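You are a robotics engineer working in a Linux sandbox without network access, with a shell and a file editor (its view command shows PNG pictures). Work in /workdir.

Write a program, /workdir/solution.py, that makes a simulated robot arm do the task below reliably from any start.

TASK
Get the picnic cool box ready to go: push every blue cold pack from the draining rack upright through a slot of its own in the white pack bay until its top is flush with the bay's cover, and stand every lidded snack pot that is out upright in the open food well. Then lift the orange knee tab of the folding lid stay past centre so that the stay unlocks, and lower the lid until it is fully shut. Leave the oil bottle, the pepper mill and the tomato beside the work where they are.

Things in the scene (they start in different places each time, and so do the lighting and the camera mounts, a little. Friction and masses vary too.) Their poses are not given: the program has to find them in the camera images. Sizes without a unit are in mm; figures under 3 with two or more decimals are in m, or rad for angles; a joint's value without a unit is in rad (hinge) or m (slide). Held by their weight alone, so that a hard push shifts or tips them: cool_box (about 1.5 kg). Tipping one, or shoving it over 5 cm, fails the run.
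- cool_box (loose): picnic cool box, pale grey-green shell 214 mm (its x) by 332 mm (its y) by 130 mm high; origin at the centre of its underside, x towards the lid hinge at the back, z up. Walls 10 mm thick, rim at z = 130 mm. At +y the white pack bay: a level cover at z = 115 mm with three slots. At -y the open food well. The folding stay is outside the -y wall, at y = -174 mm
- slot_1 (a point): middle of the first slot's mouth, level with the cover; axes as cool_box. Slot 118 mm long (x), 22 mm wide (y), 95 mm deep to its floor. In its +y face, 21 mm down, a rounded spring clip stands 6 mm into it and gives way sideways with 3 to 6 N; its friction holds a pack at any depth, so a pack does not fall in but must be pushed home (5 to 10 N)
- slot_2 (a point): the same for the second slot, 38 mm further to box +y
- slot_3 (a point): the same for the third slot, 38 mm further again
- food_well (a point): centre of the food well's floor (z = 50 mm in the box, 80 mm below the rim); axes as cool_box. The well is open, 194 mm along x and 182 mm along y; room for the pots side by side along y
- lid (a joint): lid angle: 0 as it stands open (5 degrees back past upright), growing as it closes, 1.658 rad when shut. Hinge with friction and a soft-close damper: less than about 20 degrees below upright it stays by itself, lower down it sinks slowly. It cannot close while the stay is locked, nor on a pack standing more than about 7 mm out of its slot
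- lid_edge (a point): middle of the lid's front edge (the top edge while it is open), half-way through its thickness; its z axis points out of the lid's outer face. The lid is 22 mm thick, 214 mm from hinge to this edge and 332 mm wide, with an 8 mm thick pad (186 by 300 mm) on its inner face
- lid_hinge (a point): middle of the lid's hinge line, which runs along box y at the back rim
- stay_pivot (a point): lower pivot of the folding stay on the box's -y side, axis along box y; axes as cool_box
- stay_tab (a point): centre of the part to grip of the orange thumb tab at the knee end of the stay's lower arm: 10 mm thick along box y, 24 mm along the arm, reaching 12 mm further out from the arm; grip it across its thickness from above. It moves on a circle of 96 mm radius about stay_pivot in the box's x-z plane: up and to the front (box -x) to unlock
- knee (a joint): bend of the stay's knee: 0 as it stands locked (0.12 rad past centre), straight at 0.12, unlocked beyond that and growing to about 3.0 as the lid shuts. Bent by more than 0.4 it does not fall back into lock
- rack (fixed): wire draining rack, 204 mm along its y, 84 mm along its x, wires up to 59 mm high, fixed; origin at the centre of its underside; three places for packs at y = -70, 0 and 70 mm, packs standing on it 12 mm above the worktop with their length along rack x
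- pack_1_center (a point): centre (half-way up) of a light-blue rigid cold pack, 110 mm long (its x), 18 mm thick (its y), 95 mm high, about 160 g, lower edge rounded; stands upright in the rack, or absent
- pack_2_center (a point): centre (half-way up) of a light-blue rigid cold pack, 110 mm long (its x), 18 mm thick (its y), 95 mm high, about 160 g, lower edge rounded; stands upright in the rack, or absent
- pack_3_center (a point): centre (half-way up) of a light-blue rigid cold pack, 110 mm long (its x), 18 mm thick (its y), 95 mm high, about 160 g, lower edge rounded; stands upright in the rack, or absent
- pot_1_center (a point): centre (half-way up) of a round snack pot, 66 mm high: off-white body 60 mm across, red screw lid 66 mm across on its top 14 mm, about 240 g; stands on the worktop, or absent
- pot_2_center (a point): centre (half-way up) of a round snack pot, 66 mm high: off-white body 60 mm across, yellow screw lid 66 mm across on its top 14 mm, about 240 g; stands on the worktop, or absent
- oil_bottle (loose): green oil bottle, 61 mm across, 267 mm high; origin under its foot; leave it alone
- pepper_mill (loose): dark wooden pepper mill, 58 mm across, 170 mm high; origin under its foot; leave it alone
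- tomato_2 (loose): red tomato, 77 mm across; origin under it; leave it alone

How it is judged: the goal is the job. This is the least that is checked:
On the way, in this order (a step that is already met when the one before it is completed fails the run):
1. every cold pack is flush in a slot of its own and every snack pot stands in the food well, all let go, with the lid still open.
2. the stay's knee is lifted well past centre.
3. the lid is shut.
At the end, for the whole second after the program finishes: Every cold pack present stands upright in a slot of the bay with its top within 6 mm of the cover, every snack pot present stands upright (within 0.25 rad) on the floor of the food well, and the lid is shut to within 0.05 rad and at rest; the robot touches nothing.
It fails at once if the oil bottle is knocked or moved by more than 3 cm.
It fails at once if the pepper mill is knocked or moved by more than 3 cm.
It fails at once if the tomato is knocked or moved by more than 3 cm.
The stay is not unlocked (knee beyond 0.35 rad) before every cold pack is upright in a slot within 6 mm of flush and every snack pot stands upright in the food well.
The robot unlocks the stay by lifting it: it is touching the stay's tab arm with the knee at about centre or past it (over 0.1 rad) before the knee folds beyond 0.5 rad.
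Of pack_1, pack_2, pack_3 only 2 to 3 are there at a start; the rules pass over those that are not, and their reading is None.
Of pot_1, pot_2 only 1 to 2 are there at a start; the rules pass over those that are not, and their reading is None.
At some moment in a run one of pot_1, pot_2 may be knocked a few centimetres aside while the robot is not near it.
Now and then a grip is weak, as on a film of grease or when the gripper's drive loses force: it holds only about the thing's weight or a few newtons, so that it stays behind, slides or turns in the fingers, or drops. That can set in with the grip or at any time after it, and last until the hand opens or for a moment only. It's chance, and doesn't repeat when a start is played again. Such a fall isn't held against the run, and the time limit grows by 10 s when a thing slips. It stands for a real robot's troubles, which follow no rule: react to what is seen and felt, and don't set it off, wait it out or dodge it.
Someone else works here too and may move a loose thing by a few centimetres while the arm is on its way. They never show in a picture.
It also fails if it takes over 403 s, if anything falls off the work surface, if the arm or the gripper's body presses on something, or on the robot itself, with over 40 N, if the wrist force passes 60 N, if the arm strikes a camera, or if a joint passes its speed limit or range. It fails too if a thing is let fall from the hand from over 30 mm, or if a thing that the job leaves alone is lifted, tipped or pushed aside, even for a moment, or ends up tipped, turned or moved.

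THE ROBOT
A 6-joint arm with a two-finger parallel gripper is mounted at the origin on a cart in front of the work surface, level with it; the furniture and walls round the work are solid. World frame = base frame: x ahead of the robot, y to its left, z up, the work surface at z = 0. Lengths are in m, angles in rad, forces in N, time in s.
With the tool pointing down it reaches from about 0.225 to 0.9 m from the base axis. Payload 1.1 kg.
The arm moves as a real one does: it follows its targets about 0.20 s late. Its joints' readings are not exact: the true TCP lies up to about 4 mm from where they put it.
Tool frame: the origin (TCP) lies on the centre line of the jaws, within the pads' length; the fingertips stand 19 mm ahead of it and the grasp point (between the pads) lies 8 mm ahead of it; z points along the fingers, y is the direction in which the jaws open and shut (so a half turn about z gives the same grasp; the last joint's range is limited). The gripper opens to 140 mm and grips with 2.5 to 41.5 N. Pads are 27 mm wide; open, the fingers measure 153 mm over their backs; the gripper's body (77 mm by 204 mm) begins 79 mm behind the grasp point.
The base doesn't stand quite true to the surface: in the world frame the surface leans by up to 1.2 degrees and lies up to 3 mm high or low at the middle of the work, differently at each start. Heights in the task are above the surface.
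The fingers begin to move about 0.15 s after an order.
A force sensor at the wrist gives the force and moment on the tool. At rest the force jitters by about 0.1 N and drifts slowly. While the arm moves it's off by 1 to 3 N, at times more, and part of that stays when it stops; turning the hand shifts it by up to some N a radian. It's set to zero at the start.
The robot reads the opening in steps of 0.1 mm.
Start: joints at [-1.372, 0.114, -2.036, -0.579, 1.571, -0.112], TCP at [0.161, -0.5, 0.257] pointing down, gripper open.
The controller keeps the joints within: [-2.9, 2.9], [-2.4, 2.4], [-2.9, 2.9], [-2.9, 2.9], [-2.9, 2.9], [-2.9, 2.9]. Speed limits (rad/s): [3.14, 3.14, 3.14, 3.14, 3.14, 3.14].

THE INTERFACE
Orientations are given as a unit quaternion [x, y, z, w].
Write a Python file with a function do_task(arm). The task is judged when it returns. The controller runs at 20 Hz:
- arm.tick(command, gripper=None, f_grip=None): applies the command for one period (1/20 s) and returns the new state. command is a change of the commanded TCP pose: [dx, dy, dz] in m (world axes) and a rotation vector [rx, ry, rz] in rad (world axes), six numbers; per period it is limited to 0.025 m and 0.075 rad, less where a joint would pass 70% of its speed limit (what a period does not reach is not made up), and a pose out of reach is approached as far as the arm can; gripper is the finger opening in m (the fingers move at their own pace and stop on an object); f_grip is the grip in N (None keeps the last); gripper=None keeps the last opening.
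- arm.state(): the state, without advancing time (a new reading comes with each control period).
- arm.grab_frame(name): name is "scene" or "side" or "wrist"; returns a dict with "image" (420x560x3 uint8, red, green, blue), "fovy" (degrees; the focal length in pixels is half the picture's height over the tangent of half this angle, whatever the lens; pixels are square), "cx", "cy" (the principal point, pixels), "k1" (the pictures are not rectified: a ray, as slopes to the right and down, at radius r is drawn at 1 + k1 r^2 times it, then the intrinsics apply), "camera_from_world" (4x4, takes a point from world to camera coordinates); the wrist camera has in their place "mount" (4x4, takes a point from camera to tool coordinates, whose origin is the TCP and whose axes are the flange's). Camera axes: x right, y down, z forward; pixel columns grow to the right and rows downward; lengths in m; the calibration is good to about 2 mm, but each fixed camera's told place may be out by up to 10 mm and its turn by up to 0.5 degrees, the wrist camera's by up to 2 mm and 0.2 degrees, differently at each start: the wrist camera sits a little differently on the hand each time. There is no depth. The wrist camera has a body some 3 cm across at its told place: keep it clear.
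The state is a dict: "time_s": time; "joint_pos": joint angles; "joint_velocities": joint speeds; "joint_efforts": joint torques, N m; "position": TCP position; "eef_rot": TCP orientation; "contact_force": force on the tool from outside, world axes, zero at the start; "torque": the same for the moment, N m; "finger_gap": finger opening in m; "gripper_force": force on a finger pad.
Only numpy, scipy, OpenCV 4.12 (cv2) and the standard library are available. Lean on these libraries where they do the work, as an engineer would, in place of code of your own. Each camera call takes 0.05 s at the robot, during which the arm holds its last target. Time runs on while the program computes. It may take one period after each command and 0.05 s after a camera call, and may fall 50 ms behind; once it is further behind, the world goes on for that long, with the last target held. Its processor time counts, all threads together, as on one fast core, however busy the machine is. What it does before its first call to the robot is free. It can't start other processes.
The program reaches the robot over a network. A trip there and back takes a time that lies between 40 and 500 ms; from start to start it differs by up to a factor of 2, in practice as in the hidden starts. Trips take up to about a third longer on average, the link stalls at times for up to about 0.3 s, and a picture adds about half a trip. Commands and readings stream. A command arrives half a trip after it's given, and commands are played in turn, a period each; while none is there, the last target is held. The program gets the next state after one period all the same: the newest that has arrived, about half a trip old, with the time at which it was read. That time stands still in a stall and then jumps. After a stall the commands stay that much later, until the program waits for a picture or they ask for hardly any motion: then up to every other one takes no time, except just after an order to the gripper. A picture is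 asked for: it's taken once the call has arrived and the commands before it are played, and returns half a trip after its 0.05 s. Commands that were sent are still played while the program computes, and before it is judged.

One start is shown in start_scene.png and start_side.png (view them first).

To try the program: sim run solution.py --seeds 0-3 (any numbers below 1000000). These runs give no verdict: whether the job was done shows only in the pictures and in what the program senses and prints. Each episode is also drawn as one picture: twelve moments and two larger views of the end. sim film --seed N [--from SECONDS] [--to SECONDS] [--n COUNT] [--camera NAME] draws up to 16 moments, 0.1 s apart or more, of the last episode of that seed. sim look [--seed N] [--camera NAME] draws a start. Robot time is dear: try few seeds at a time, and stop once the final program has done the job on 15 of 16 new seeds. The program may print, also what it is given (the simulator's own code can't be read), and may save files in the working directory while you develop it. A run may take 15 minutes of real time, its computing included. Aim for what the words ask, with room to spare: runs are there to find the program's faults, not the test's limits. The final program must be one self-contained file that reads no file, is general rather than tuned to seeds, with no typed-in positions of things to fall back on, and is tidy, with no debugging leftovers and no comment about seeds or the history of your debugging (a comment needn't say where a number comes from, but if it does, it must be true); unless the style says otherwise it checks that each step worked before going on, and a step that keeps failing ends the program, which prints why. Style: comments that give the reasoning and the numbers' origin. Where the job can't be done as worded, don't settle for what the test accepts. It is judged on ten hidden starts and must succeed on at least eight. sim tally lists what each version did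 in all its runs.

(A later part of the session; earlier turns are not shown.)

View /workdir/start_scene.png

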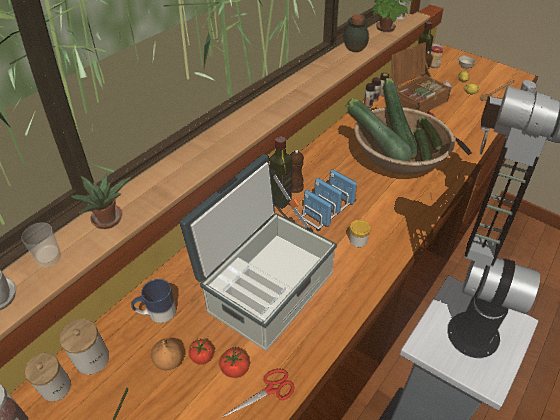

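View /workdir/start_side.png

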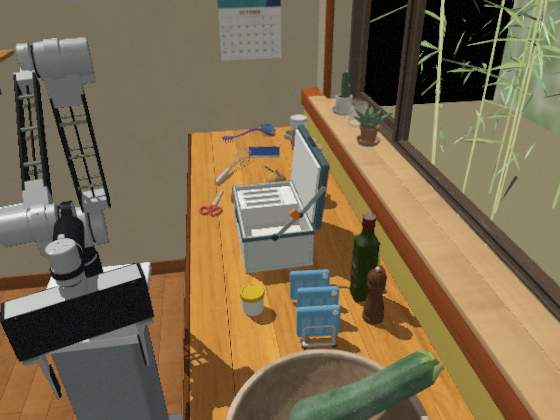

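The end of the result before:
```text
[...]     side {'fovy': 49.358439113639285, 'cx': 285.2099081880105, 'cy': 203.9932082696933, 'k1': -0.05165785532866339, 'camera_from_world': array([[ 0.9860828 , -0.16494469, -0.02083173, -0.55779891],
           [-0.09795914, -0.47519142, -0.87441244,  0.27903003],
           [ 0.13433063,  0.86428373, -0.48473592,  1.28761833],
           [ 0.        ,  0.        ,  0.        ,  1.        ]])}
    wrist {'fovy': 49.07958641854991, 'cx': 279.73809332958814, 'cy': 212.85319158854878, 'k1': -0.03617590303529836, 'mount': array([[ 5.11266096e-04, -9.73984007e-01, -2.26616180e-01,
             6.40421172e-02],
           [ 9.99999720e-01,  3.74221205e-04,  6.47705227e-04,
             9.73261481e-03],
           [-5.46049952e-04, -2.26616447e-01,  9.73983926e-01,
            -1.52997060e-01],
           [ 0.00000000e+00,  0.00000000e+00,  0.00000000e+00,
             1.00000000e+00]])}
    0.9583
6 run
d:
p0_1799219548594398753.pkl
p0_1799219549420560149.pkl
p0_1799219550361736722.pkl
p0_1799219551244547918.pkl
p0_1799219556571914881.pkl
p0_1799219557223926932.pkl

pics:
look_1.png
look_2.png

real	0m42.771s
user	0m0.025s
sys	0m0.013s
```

```bash
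cd /workdir; cat > m0.py <<'E'
import pickle,glob,cv2,numpy as np
fs=sorted(glob.glob('d/p0_*'))
A=[pickle.load(open(f,'rb')) for f in fs]
for n,(x0,y0,x1,y1) in (('scene',(130,120,430,380)),('side',(160,110,460,370))):
    ims=[cv2.resize(a[1][n]['image'][y0:y1,x0:x1,::-1],None,fx=2,fy=2,interpolation=cv2.INTER_CUBIC) for a in A]
    cv2.imwrite(f'pics/m_{n}.png',np.vstack([np.hstack(ims[:3]),np.hstack(ims[3:])]))
for a in A:
    for n in('scene','side'): print(n,np.linalg.inv(a[1][n]['camera_from_world'])[:3,3])
E
python3 m0.py
```

View /workdir/pics/m_scene.png

View /workdir/pics/m_side.png

```text
scene [0.05451414 0.87044471 1.12874053]
side [ 0.41009257 -1.04582603  0.89301158]
scene [5.34397788e-04 8.58677671e-01 1.12156770e+00]
side [ 0.35979196 -1.05509951  0.86856738]
scene [0.01837923 0.8370938  1.1332914 ]
side [ 0.37793144 -1.06096897  0.85526797]
scene [0.00805745 0.8368964  1.13452778]
side [ 0.39843093 -1.06154647  0.86761297]
scene [0.04246832 0.87881564 1.15257585]
side [ 0.39468183 -1.04375267  0.89873414]
scene [0.02721412 0.86046485 1.1345058 ]
side [ 0.40440287 -1.07228086  0.85652227]
```

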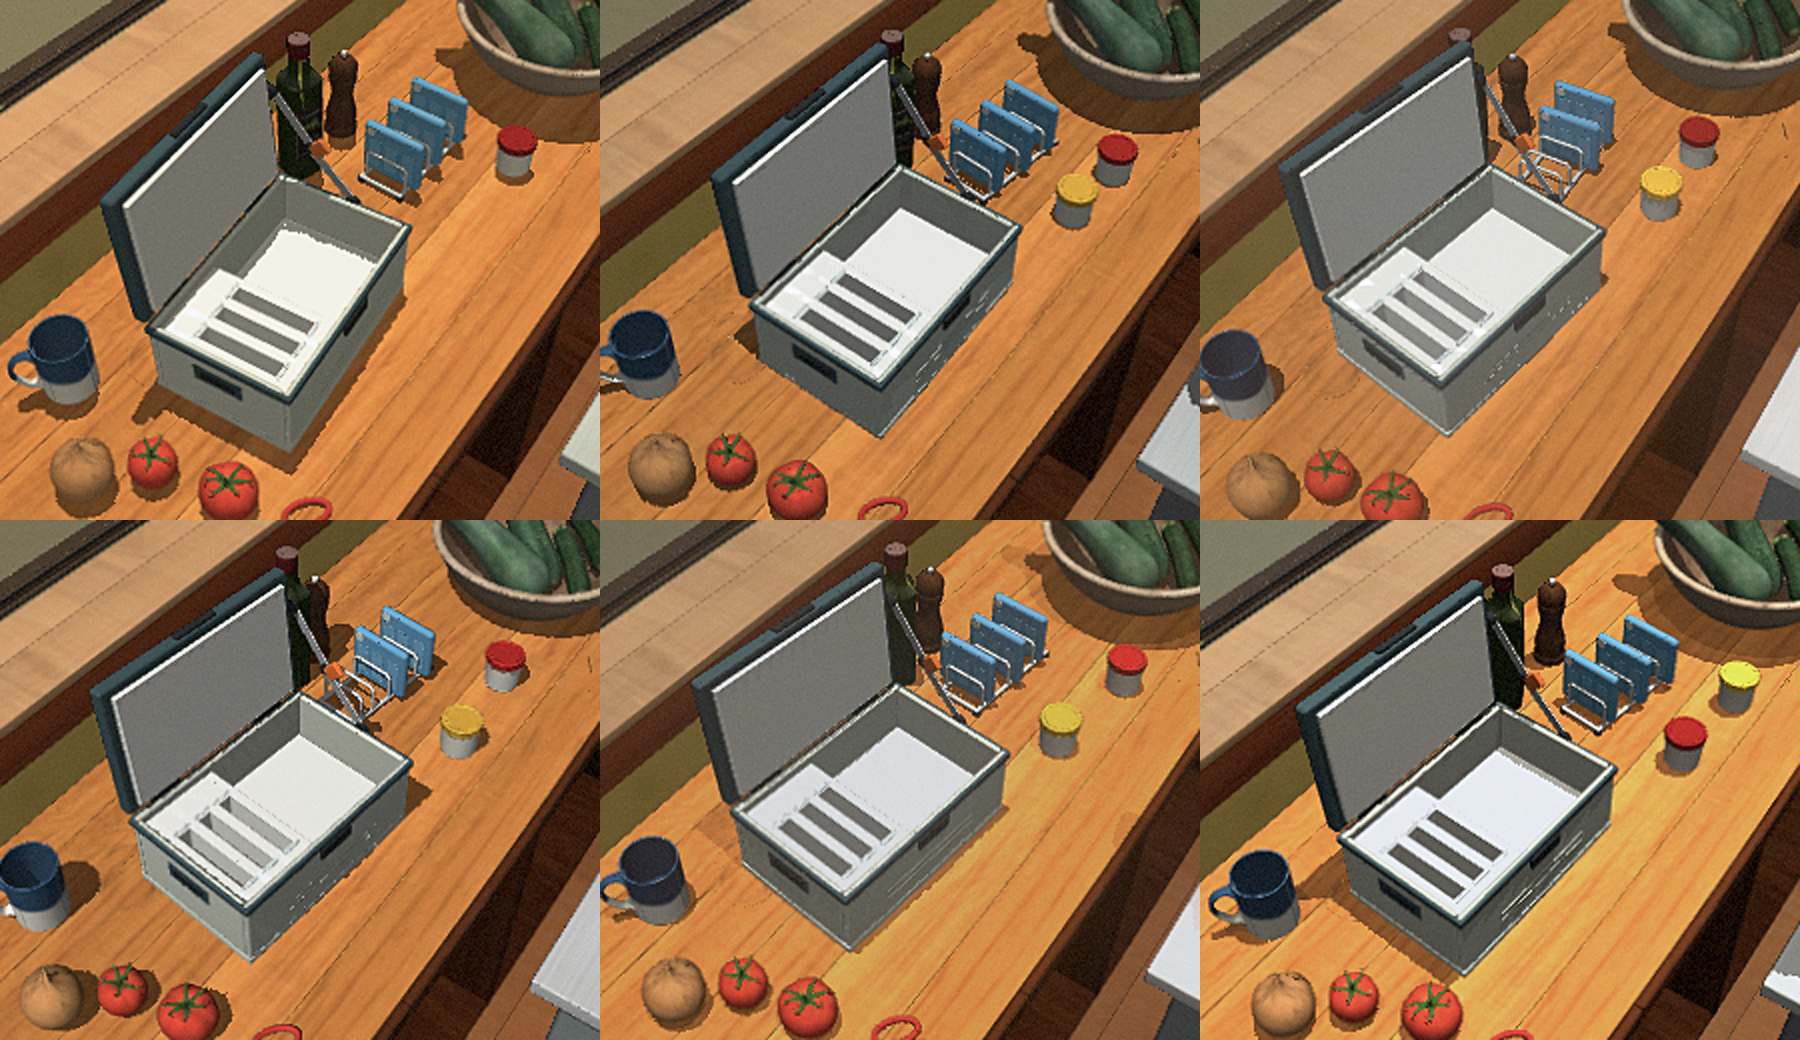

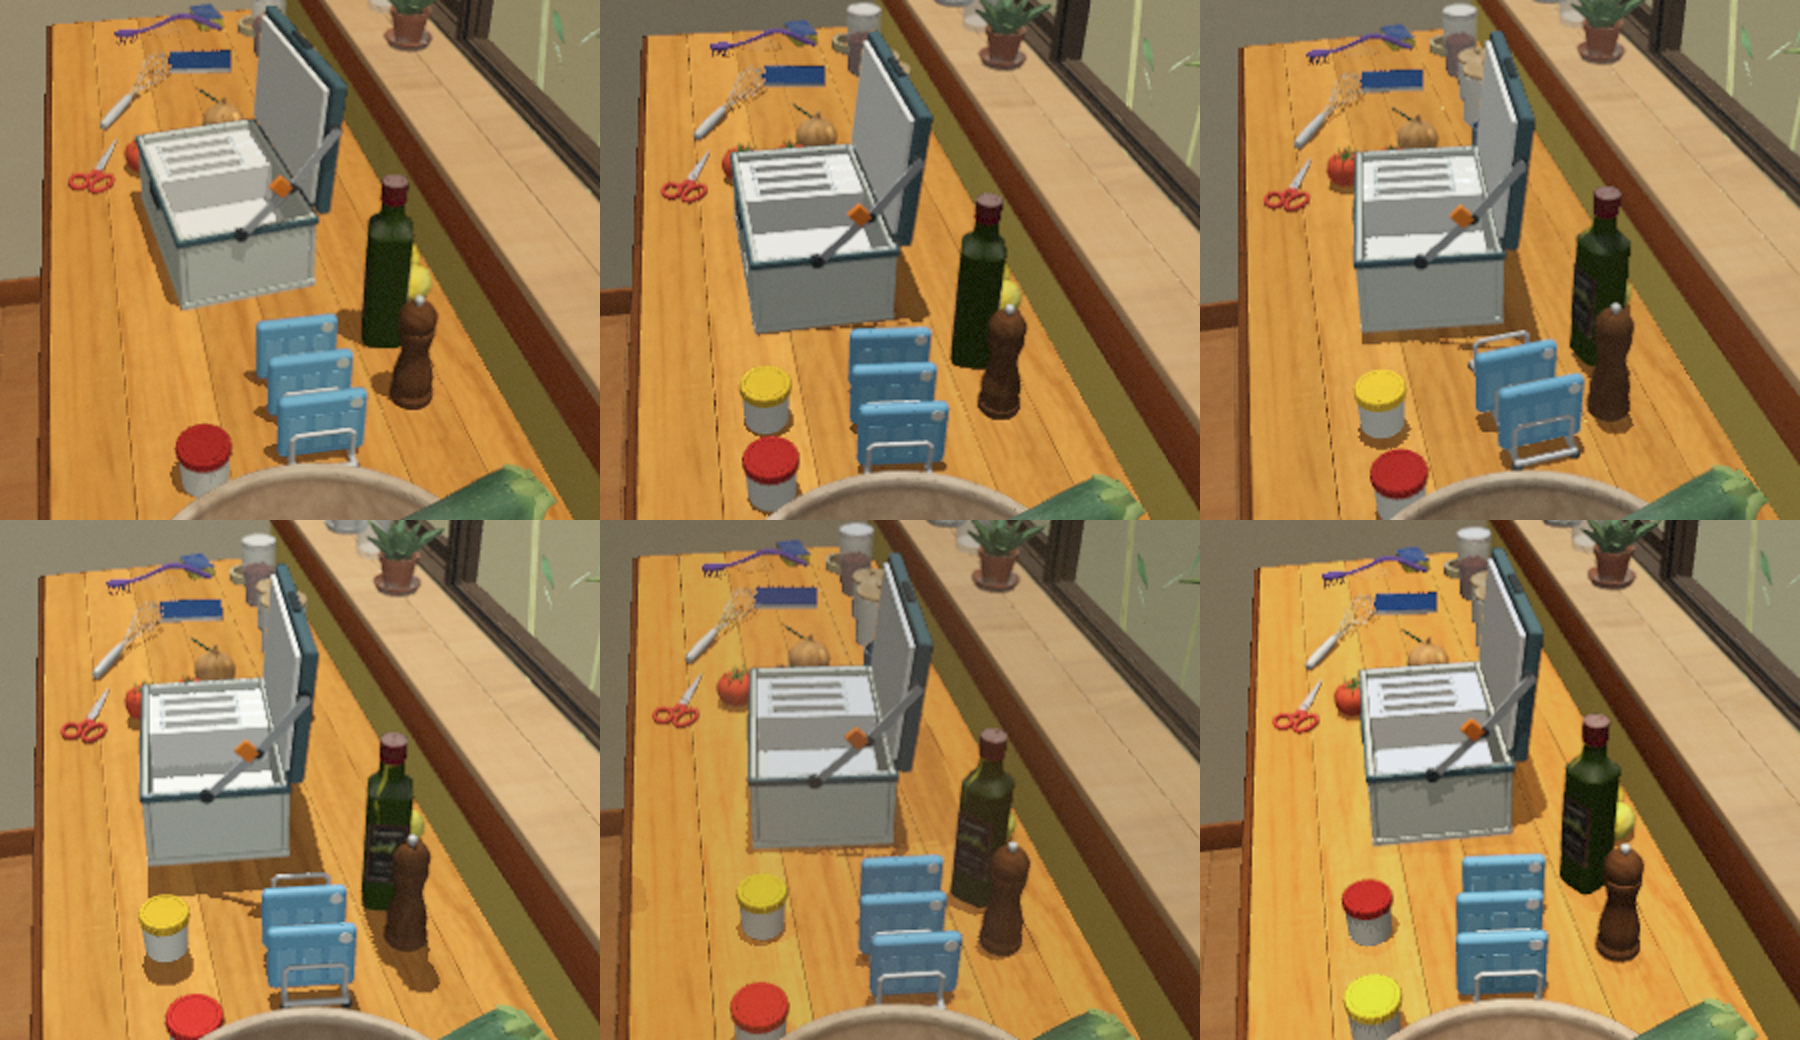

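```bash
cd /workdir; cat > u.py <<'E'
import pickle,glob,cv2,numpy as np
from scipy.spatial.transform import Rotation as Rot
def K(f):
    F=210/np.tan(np.radians(f['fovy'])/2); return np.array([[F,0,f['cx']],[0,F,f['cy']],[0,0,1]])
def cw(f):
    return f['camera_from_world']
def proj(f,P):
    P=np.atleast_2d(P); T=cw(f); c=P@T[:3,:3].T+T[:3,3]; s=c[:,:2]/c[:,2:]; s=s*(1+f['k1']*(s**2).sum(1,keepdims=True)); k=K(f)
    return s*k[0,0]+k[:2,2]
def ray(f,uv):
    s=cv2.undistortPoints(np.array(uv,float).reshape(-1,1,2),K(f),np.array([f['k1'],0,0,0])).reshape(-1,2)
    T=np.linalg.inv(cw(f)); d=np.c_[s,np.ones(len(s))]@T[:3,:3].T
    return T[:3,3],d
def onz(f,uv,z):
    o,d=ray(f,uv); return o+d*((z-o[2])/d[:,2:])
def tri(obs):
    A=np.zeros((3,3));b=np.zeros(3)
    for f,uv in obs:
        o,d=ray(f,uv);d=d[0]/np.linalg.norm(d[0]);M=np.eye(3)-np.outer(d,d);A+=M;b+=M@o
    return np.linalg.solve(A,b)
def zoom(im,x0,y0,x1,y1,k):
    z=cv2.resize(np.ascontiguousarray(im[y0:y1,x0:x1,::-1]),None,fx=k,fy=k,interpolation=cv2.INTER_CUBIC)
    for x in range((x0+9)//10*10,x1,10): cv2.putText(z,str(x),(int((x-x0+.5)*k)-8,10),0,.3,(255,255,0)); cv2.line(z,(int((x-x0+.5)*k),12),(int((x-x0+.5)*k),18),(255,255,0))
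    for y in range((y0+9)//10*10,y1,10): cv2.putText(z,str(y)+'-',(0,int((y-y0+.5)*k)+3),0,.3,(255,255,0))
    return z
E
python3 -c "
from u import *
a=pickle.load(open(sorted(glob.glob('d/p0_*'))[4],'rb'))[1]
cv2.imwrite('pics/z.png',np.hstack([zoom(a['scene']['image'],170,120,410,350,4),zoom(a['side']['image'],220,110,390,340,4)]))
"
```

View /workdir/pics/z.png

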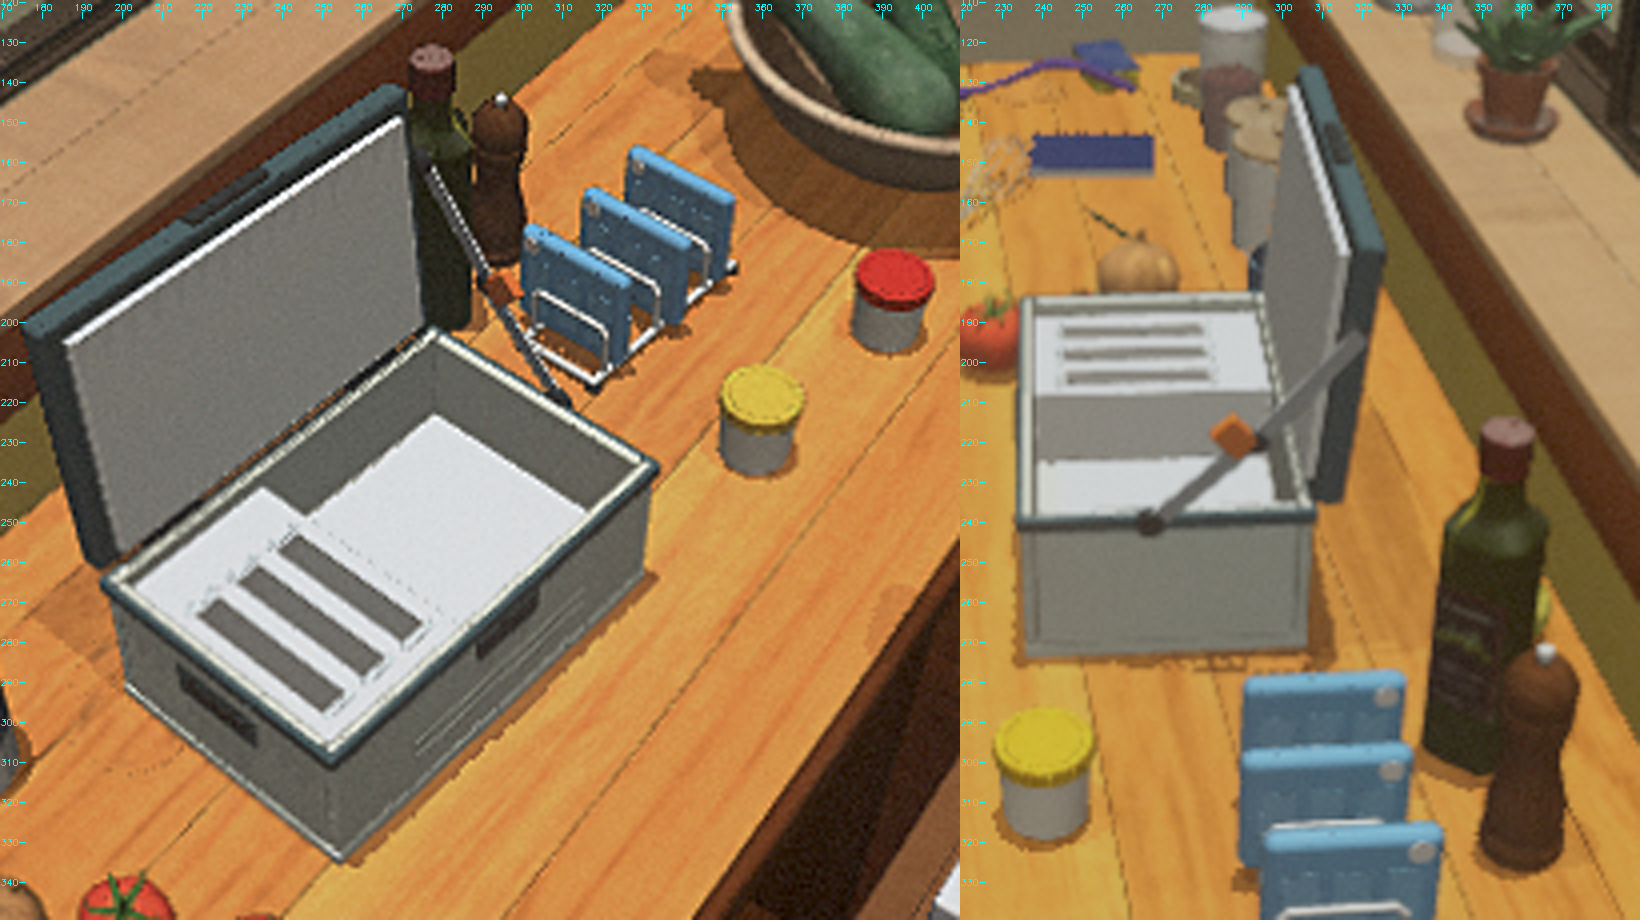

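```bash
cd /workdir; python3 -c "
from u import *
np.set_printoptions(precision=3,suppress=True)
a=pickle.load(open(sorted(glob.glob('d/p0_*'))[4],'rb'))[1]
s,d=a['scene'],a['side']
for n,p,q in [('front+y',(252,309),(234,184)),('front-y',(334,236),(234,239)),('back-y',(277,201),(308,237)),('back+y',(195,264),(297,183)),('tab',(294,192),(287.5,218.5)),('pivot',(310,221),(267,240)),('upper',(273,157),(318,195)),('yel',(360,218),(240,294)),('bottle',(277,133),(356,217)),('mill',(294.5,144),(365.5,273)),('p1 back',(301,176),(329,278)),('p1 front',(326,190),(291,280)),('p3 back',(328,157),(339,316)),('lid -y',(269,142),(322,170)),('lid+y',(177,200),(306,127)),('slot1c',(256.5,266.5),(263.5,203.5)),('slot3c',(237,283.5),(262.5,192))]:
    print(n,tri([(s,p),(d,q)]))
print(onz(s,[(393,188)],.066), onz(s,[(360,130),(420,167),(375,155)],.08))
"
```

```text
front+y [0.484 0.367 0.132]
front-y [0.452 0.036 0.132]
back-y [0.668 0.015 0.128]
back+y [0.702 0.345 0.126]
tab [0.606 0.016 0.2  ]
pivot [0.545 0.022 0.126]
upper [0.69  0.003 0.277]
yel [ 0.451 -0.129  0.071]
bottle [ 0.761 -0.11   0.268]
mill [ 0.762 -0.211  0.165]
p1 back [ 0.688 -0.147  0.106]
p1 front [ 0.586 -0.139  0.107]
p3 back [ 0.673 -0.287  0.106]
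lid -y [0.698 0.018 0.342]
lid+y [0.73  0.339 0.34 ]
slot1c [0.568 0.244 0.116]
slot3c [0.575 0.32  0.116]
[[ 0.434 -0.326  0.066]] [[ 0.682 -0.533  0.08 ]
 [ 0.401 -0.47   0.08 ]
 [ 0.562 -0.431  0.08 ]]
```

```bash
cd /workdir; cat > pl.py <<'E'
import numpy as np, pickle, time
from scipy.spatial.transform import Rotation as Rot
def down(yaw,tilt=0): return Rot.from_euler('z',yaw)*Rot.from_euler('y',-tilt)*Rot.from_euler('x',np.pi)
class B:
    def __init__(s,arm):
        s.a=arm; s.s=arm.state(); s.p=s.s['position'].copy(); s.R=Rot.from_quat(s.s['eef_rot']); s.log=[]; s.fr=[]
    def step(s,p,R,**k):
        s.s=s.a.tick(np.r_[p-s.p,(R*s.R.inv()).as_rotvec()],**k); s.p=p.copy(); s.R=R; s.log.append((p.copy(),R.as_quat(),s.s))
    def wait(s,t,**k):
        for i in range(int(t*20)): s.step(s.p,s.R,**k)
    def move(s,p,R=None,v=.2):
        p=np.array(p,float); R=s.R if R is None else R; p0,R0=s.p,s.R; w=(R*R0.inv()).as_rotvec()
        n=int(20*max(np.linalg.norm(p-p0)/v*1.57,np.linalg.norm(w)/.8*1.57,.3))+1
        for i in range(1,n+1):
            u=.5-.5*np.cos(np.pi*i/n); s.step(p0+u*(p-p0),Rot.from_rotvec(u*w)*R0)
    def snap(s,names=('wrist',)):
        s.wait(.8)
        for n in names:
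            f=s.a.grab_frame(n); st=s.a.state(); f['name']=n; f['st']=st
            if n=='wrist':
                T=np.eye(4);T[:3,:3]=Rot.from_quat(st['eef_rot']).as_matrix();T[:3,3]=st['position']; f['camera_from_world']=np.linalg.inv(T@f['mount'])
            s.fr.append(f)
        print(len(s.fr)-1,round(st['time_s'],2),np.round((st['position']-s.p)*1e3,2),np.round((Rot.from_quat(st['eef_rot'])*s.R.inv()).as_rotvec()*1e3,1),st['joint_pos'].round(2),st['contact_force'].round(1),st['finger_gap'])
    def save(s,n): pickle.dump((s.log,s.fr),open('/workdir/d/%s.pkl'%n,'wb'))
E
cat pl.py > p1.py; cat >> p1.py <<'E'
def do_task(arm):
    b=B(arm); b.snap(('scene','side','wrist'))
    b.move([.25,-.42,.36]); b.move([.45,-.22,.36],down(0)); b.snap()
    b.move([.45,-.22,.25]); b.snap()
    b.move([.60,-.22,.32],down(-.1)); b.snap()
    b.move([.63,-.215,.20]); b.snap()
    b.wait(1.5,gripper=.05); b.snap()
    b.move([.63,-.215,.14]); b.snap(('wrist','side','scene'))
    b.move([.6,-.2,.34]);b.move([.54,.0,.34]); b.snap()
    b.move([.54,.19,.34]); b.snap()
    b.move([.55,.28,.28]); b.snap()
    b.move([.57,.28,.21]); b.snap(('wrist','side','scene'))
    b.wait(1.5,gripper=.0)
    b.move([.57,.28,.16]); b.snap()
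    b.move([.55,.2,.3]); b.wait(1,gripper=.04); b.move([.56,.02,.28],down(-.1,.3)); b.snap(('wrist','side','scene'))
    b.move([.5,.1,.42],down(-.1,.0)); b.move([.6,.18,.42],down(-.1,.3));b.snap()
    b.move([.74,.18,.42],down(-.1,.0)); b.snap(('wrist','side','scene'))
    b.save('p1')
E
sim run p1.py --seeds 4
python3 -c "
from u import *
L,F=pickle.load(open('d/p1.pkl','rb'))
W=[cv2.putText(np.ascontiguousarray(f['image'][:,:,::-1]),str(i),(5,20),0,.7,(255,0,255),2) for i,f in enumerate(F) if f['name']=='wrist'][1:]
W+=[W[0]*0]*(15-len(W))
cv2.imwrite('pics/z.png',np.vstack([np.hstack(W[i:i+3]) for i in (0,3)]))
cv2.imwrite('pics/z2.png',np.vstack([np.hstack(W[i:i+3]) for i in (6,9,12)]))
W=[f['image'][:,:,::-1] for f in F if f['name']!='wrist'][2:]
cv2.imwrite('pics/z3.png',np.vstack([np.hstack(W[0::2]),np.hstack(W[1::2])]))
"
```

View /workdir/pics/z.png

View /workdir/pics/z2.png

View /workdir/pics/z3.png

```text
seed 4: ran (47.3 s, 0.1 s of it while the program computed)
  peaks (forces smoothed over 0.04 s; joint_speed as a share of its limit): {'wrist_N': 0.79, 'joint_speed': 0.32}
  printed:
    2 1.77 [-0.    0.    0.01] [-0. -0. -0.] [-1.37  0.11 -2.04 -0.58  1.57 -0.11] [0.1 0.2 0. ] 0.13965
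    3 6.72 [ 0.12 -0.74  0.75] [-0.3 -2.1 -0.1] [-0.57 -0.05 -1.91 -0.29  1.57 -0.57] [ 0.5 -0.6 -0.1] 0.13965
    4 8.8 [ 0.18 -0.7   0.8 ] [-0.2 -2.3  0. ] [-0.57  0.07 -2.11 -0.61  1.57 -0.57] [ 1.1  0.3 -0.1] 0.13965
    5 11.28 [ 0.12 -0.71  0.74] [-0.4 -2.1 -0. ] [-0.44  0.29 -1.63 -0.35  1.57 -0.34] [ 0.2  0.2 -0. ] 0.13965
    6 13.48 [ 0.16 -0.72  0.8 ] [-0.5 -2.2  0. ] [-0.42  0.47 -1.71 -0.62  1.57 -0.32] [0.4 0.3 0.3] 0.13965
    7 16.18 [ 0.15 -0.71  0.74] [-0.5 -2.1  0. ] [-0.42  0.47 -1.71 -0.62  1.57 -0.32] [0.5 0.2 0.7] 0.049949999999999994
    10 18.58 [ 0.15 -0.71  0.75] [-0.5 -2.1  0. ] [-0.42  0.56 -1.77 -0.76  1.57 -0.32] [1.1 0.1 0.4] 0.049949999999999994
    11 23.03 [ 0.15 -0.74  0.74] [-0.5 -2.1 -0. ] [-0.11  0.06 -1.86 -0.34  1.57 -0.01] [ 0.8  0.2 -0.1] 0.049949999999999994
    12 25.72 [ 0.16 -0.74  0.75] [-0.5 -2.1 -0. ] [ 0.23  0.13 -1.78 -0.33  1.57  0.33] [ 0.5 -0.1 -0.1] 0.049949999999999994
    13 27.82 [ 0.17 -0.74  0.78] [-0.5 -2.2 -0.1] [ 0.37  0.28 -1.76 -0.47  1.57  0.47] [ 0.7 -0.2  0.7] 0.049949999999999994
    16 30.34 [ 0.16 -0.72  0.75] [-0.5 -2.1  0. ] [ 0.36  0.4  -1.8  -0.63  1.57  0.46] [ 0.1 -0.  -0.4] 0.049949999999999994
    17 33.46 [ 0.17 -0.69  0.81] [-0.4 -2.2  0. ] [ 0.36  0.48 -1.85 -0.75  1.57  0.46] [ 0.4  0.2 -0.3] 0.00045
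    20 39.16 [ 0.15 -0.71  0.75] [-0.4 -2.1 -0.1] [-0.07  0.12 -2.13 -0.98  1.56  0.03] [ 0.4 -0.2 -0.3] 0.040049999999999995
    21 42.77 [ 0.13 -0.75  0.78] [-0.4 -2.1 -0.1] [ 0.23  0.11 -1.72 -0.55  1.47  0.32] [ 0.7 -0.4  0.2] 0.040049999999999995
    24 45.77 [ 0.15 -0.71  0.74] [-0.5 -2.1  0. ] [ 0.16  0.54 -0.99  0.04  1.57  0.26] [0.4 0.  0. ] 0.040049999999999995
seed 4 drawn, picture: /workdir/pics/film_7_4.png
1 run
```

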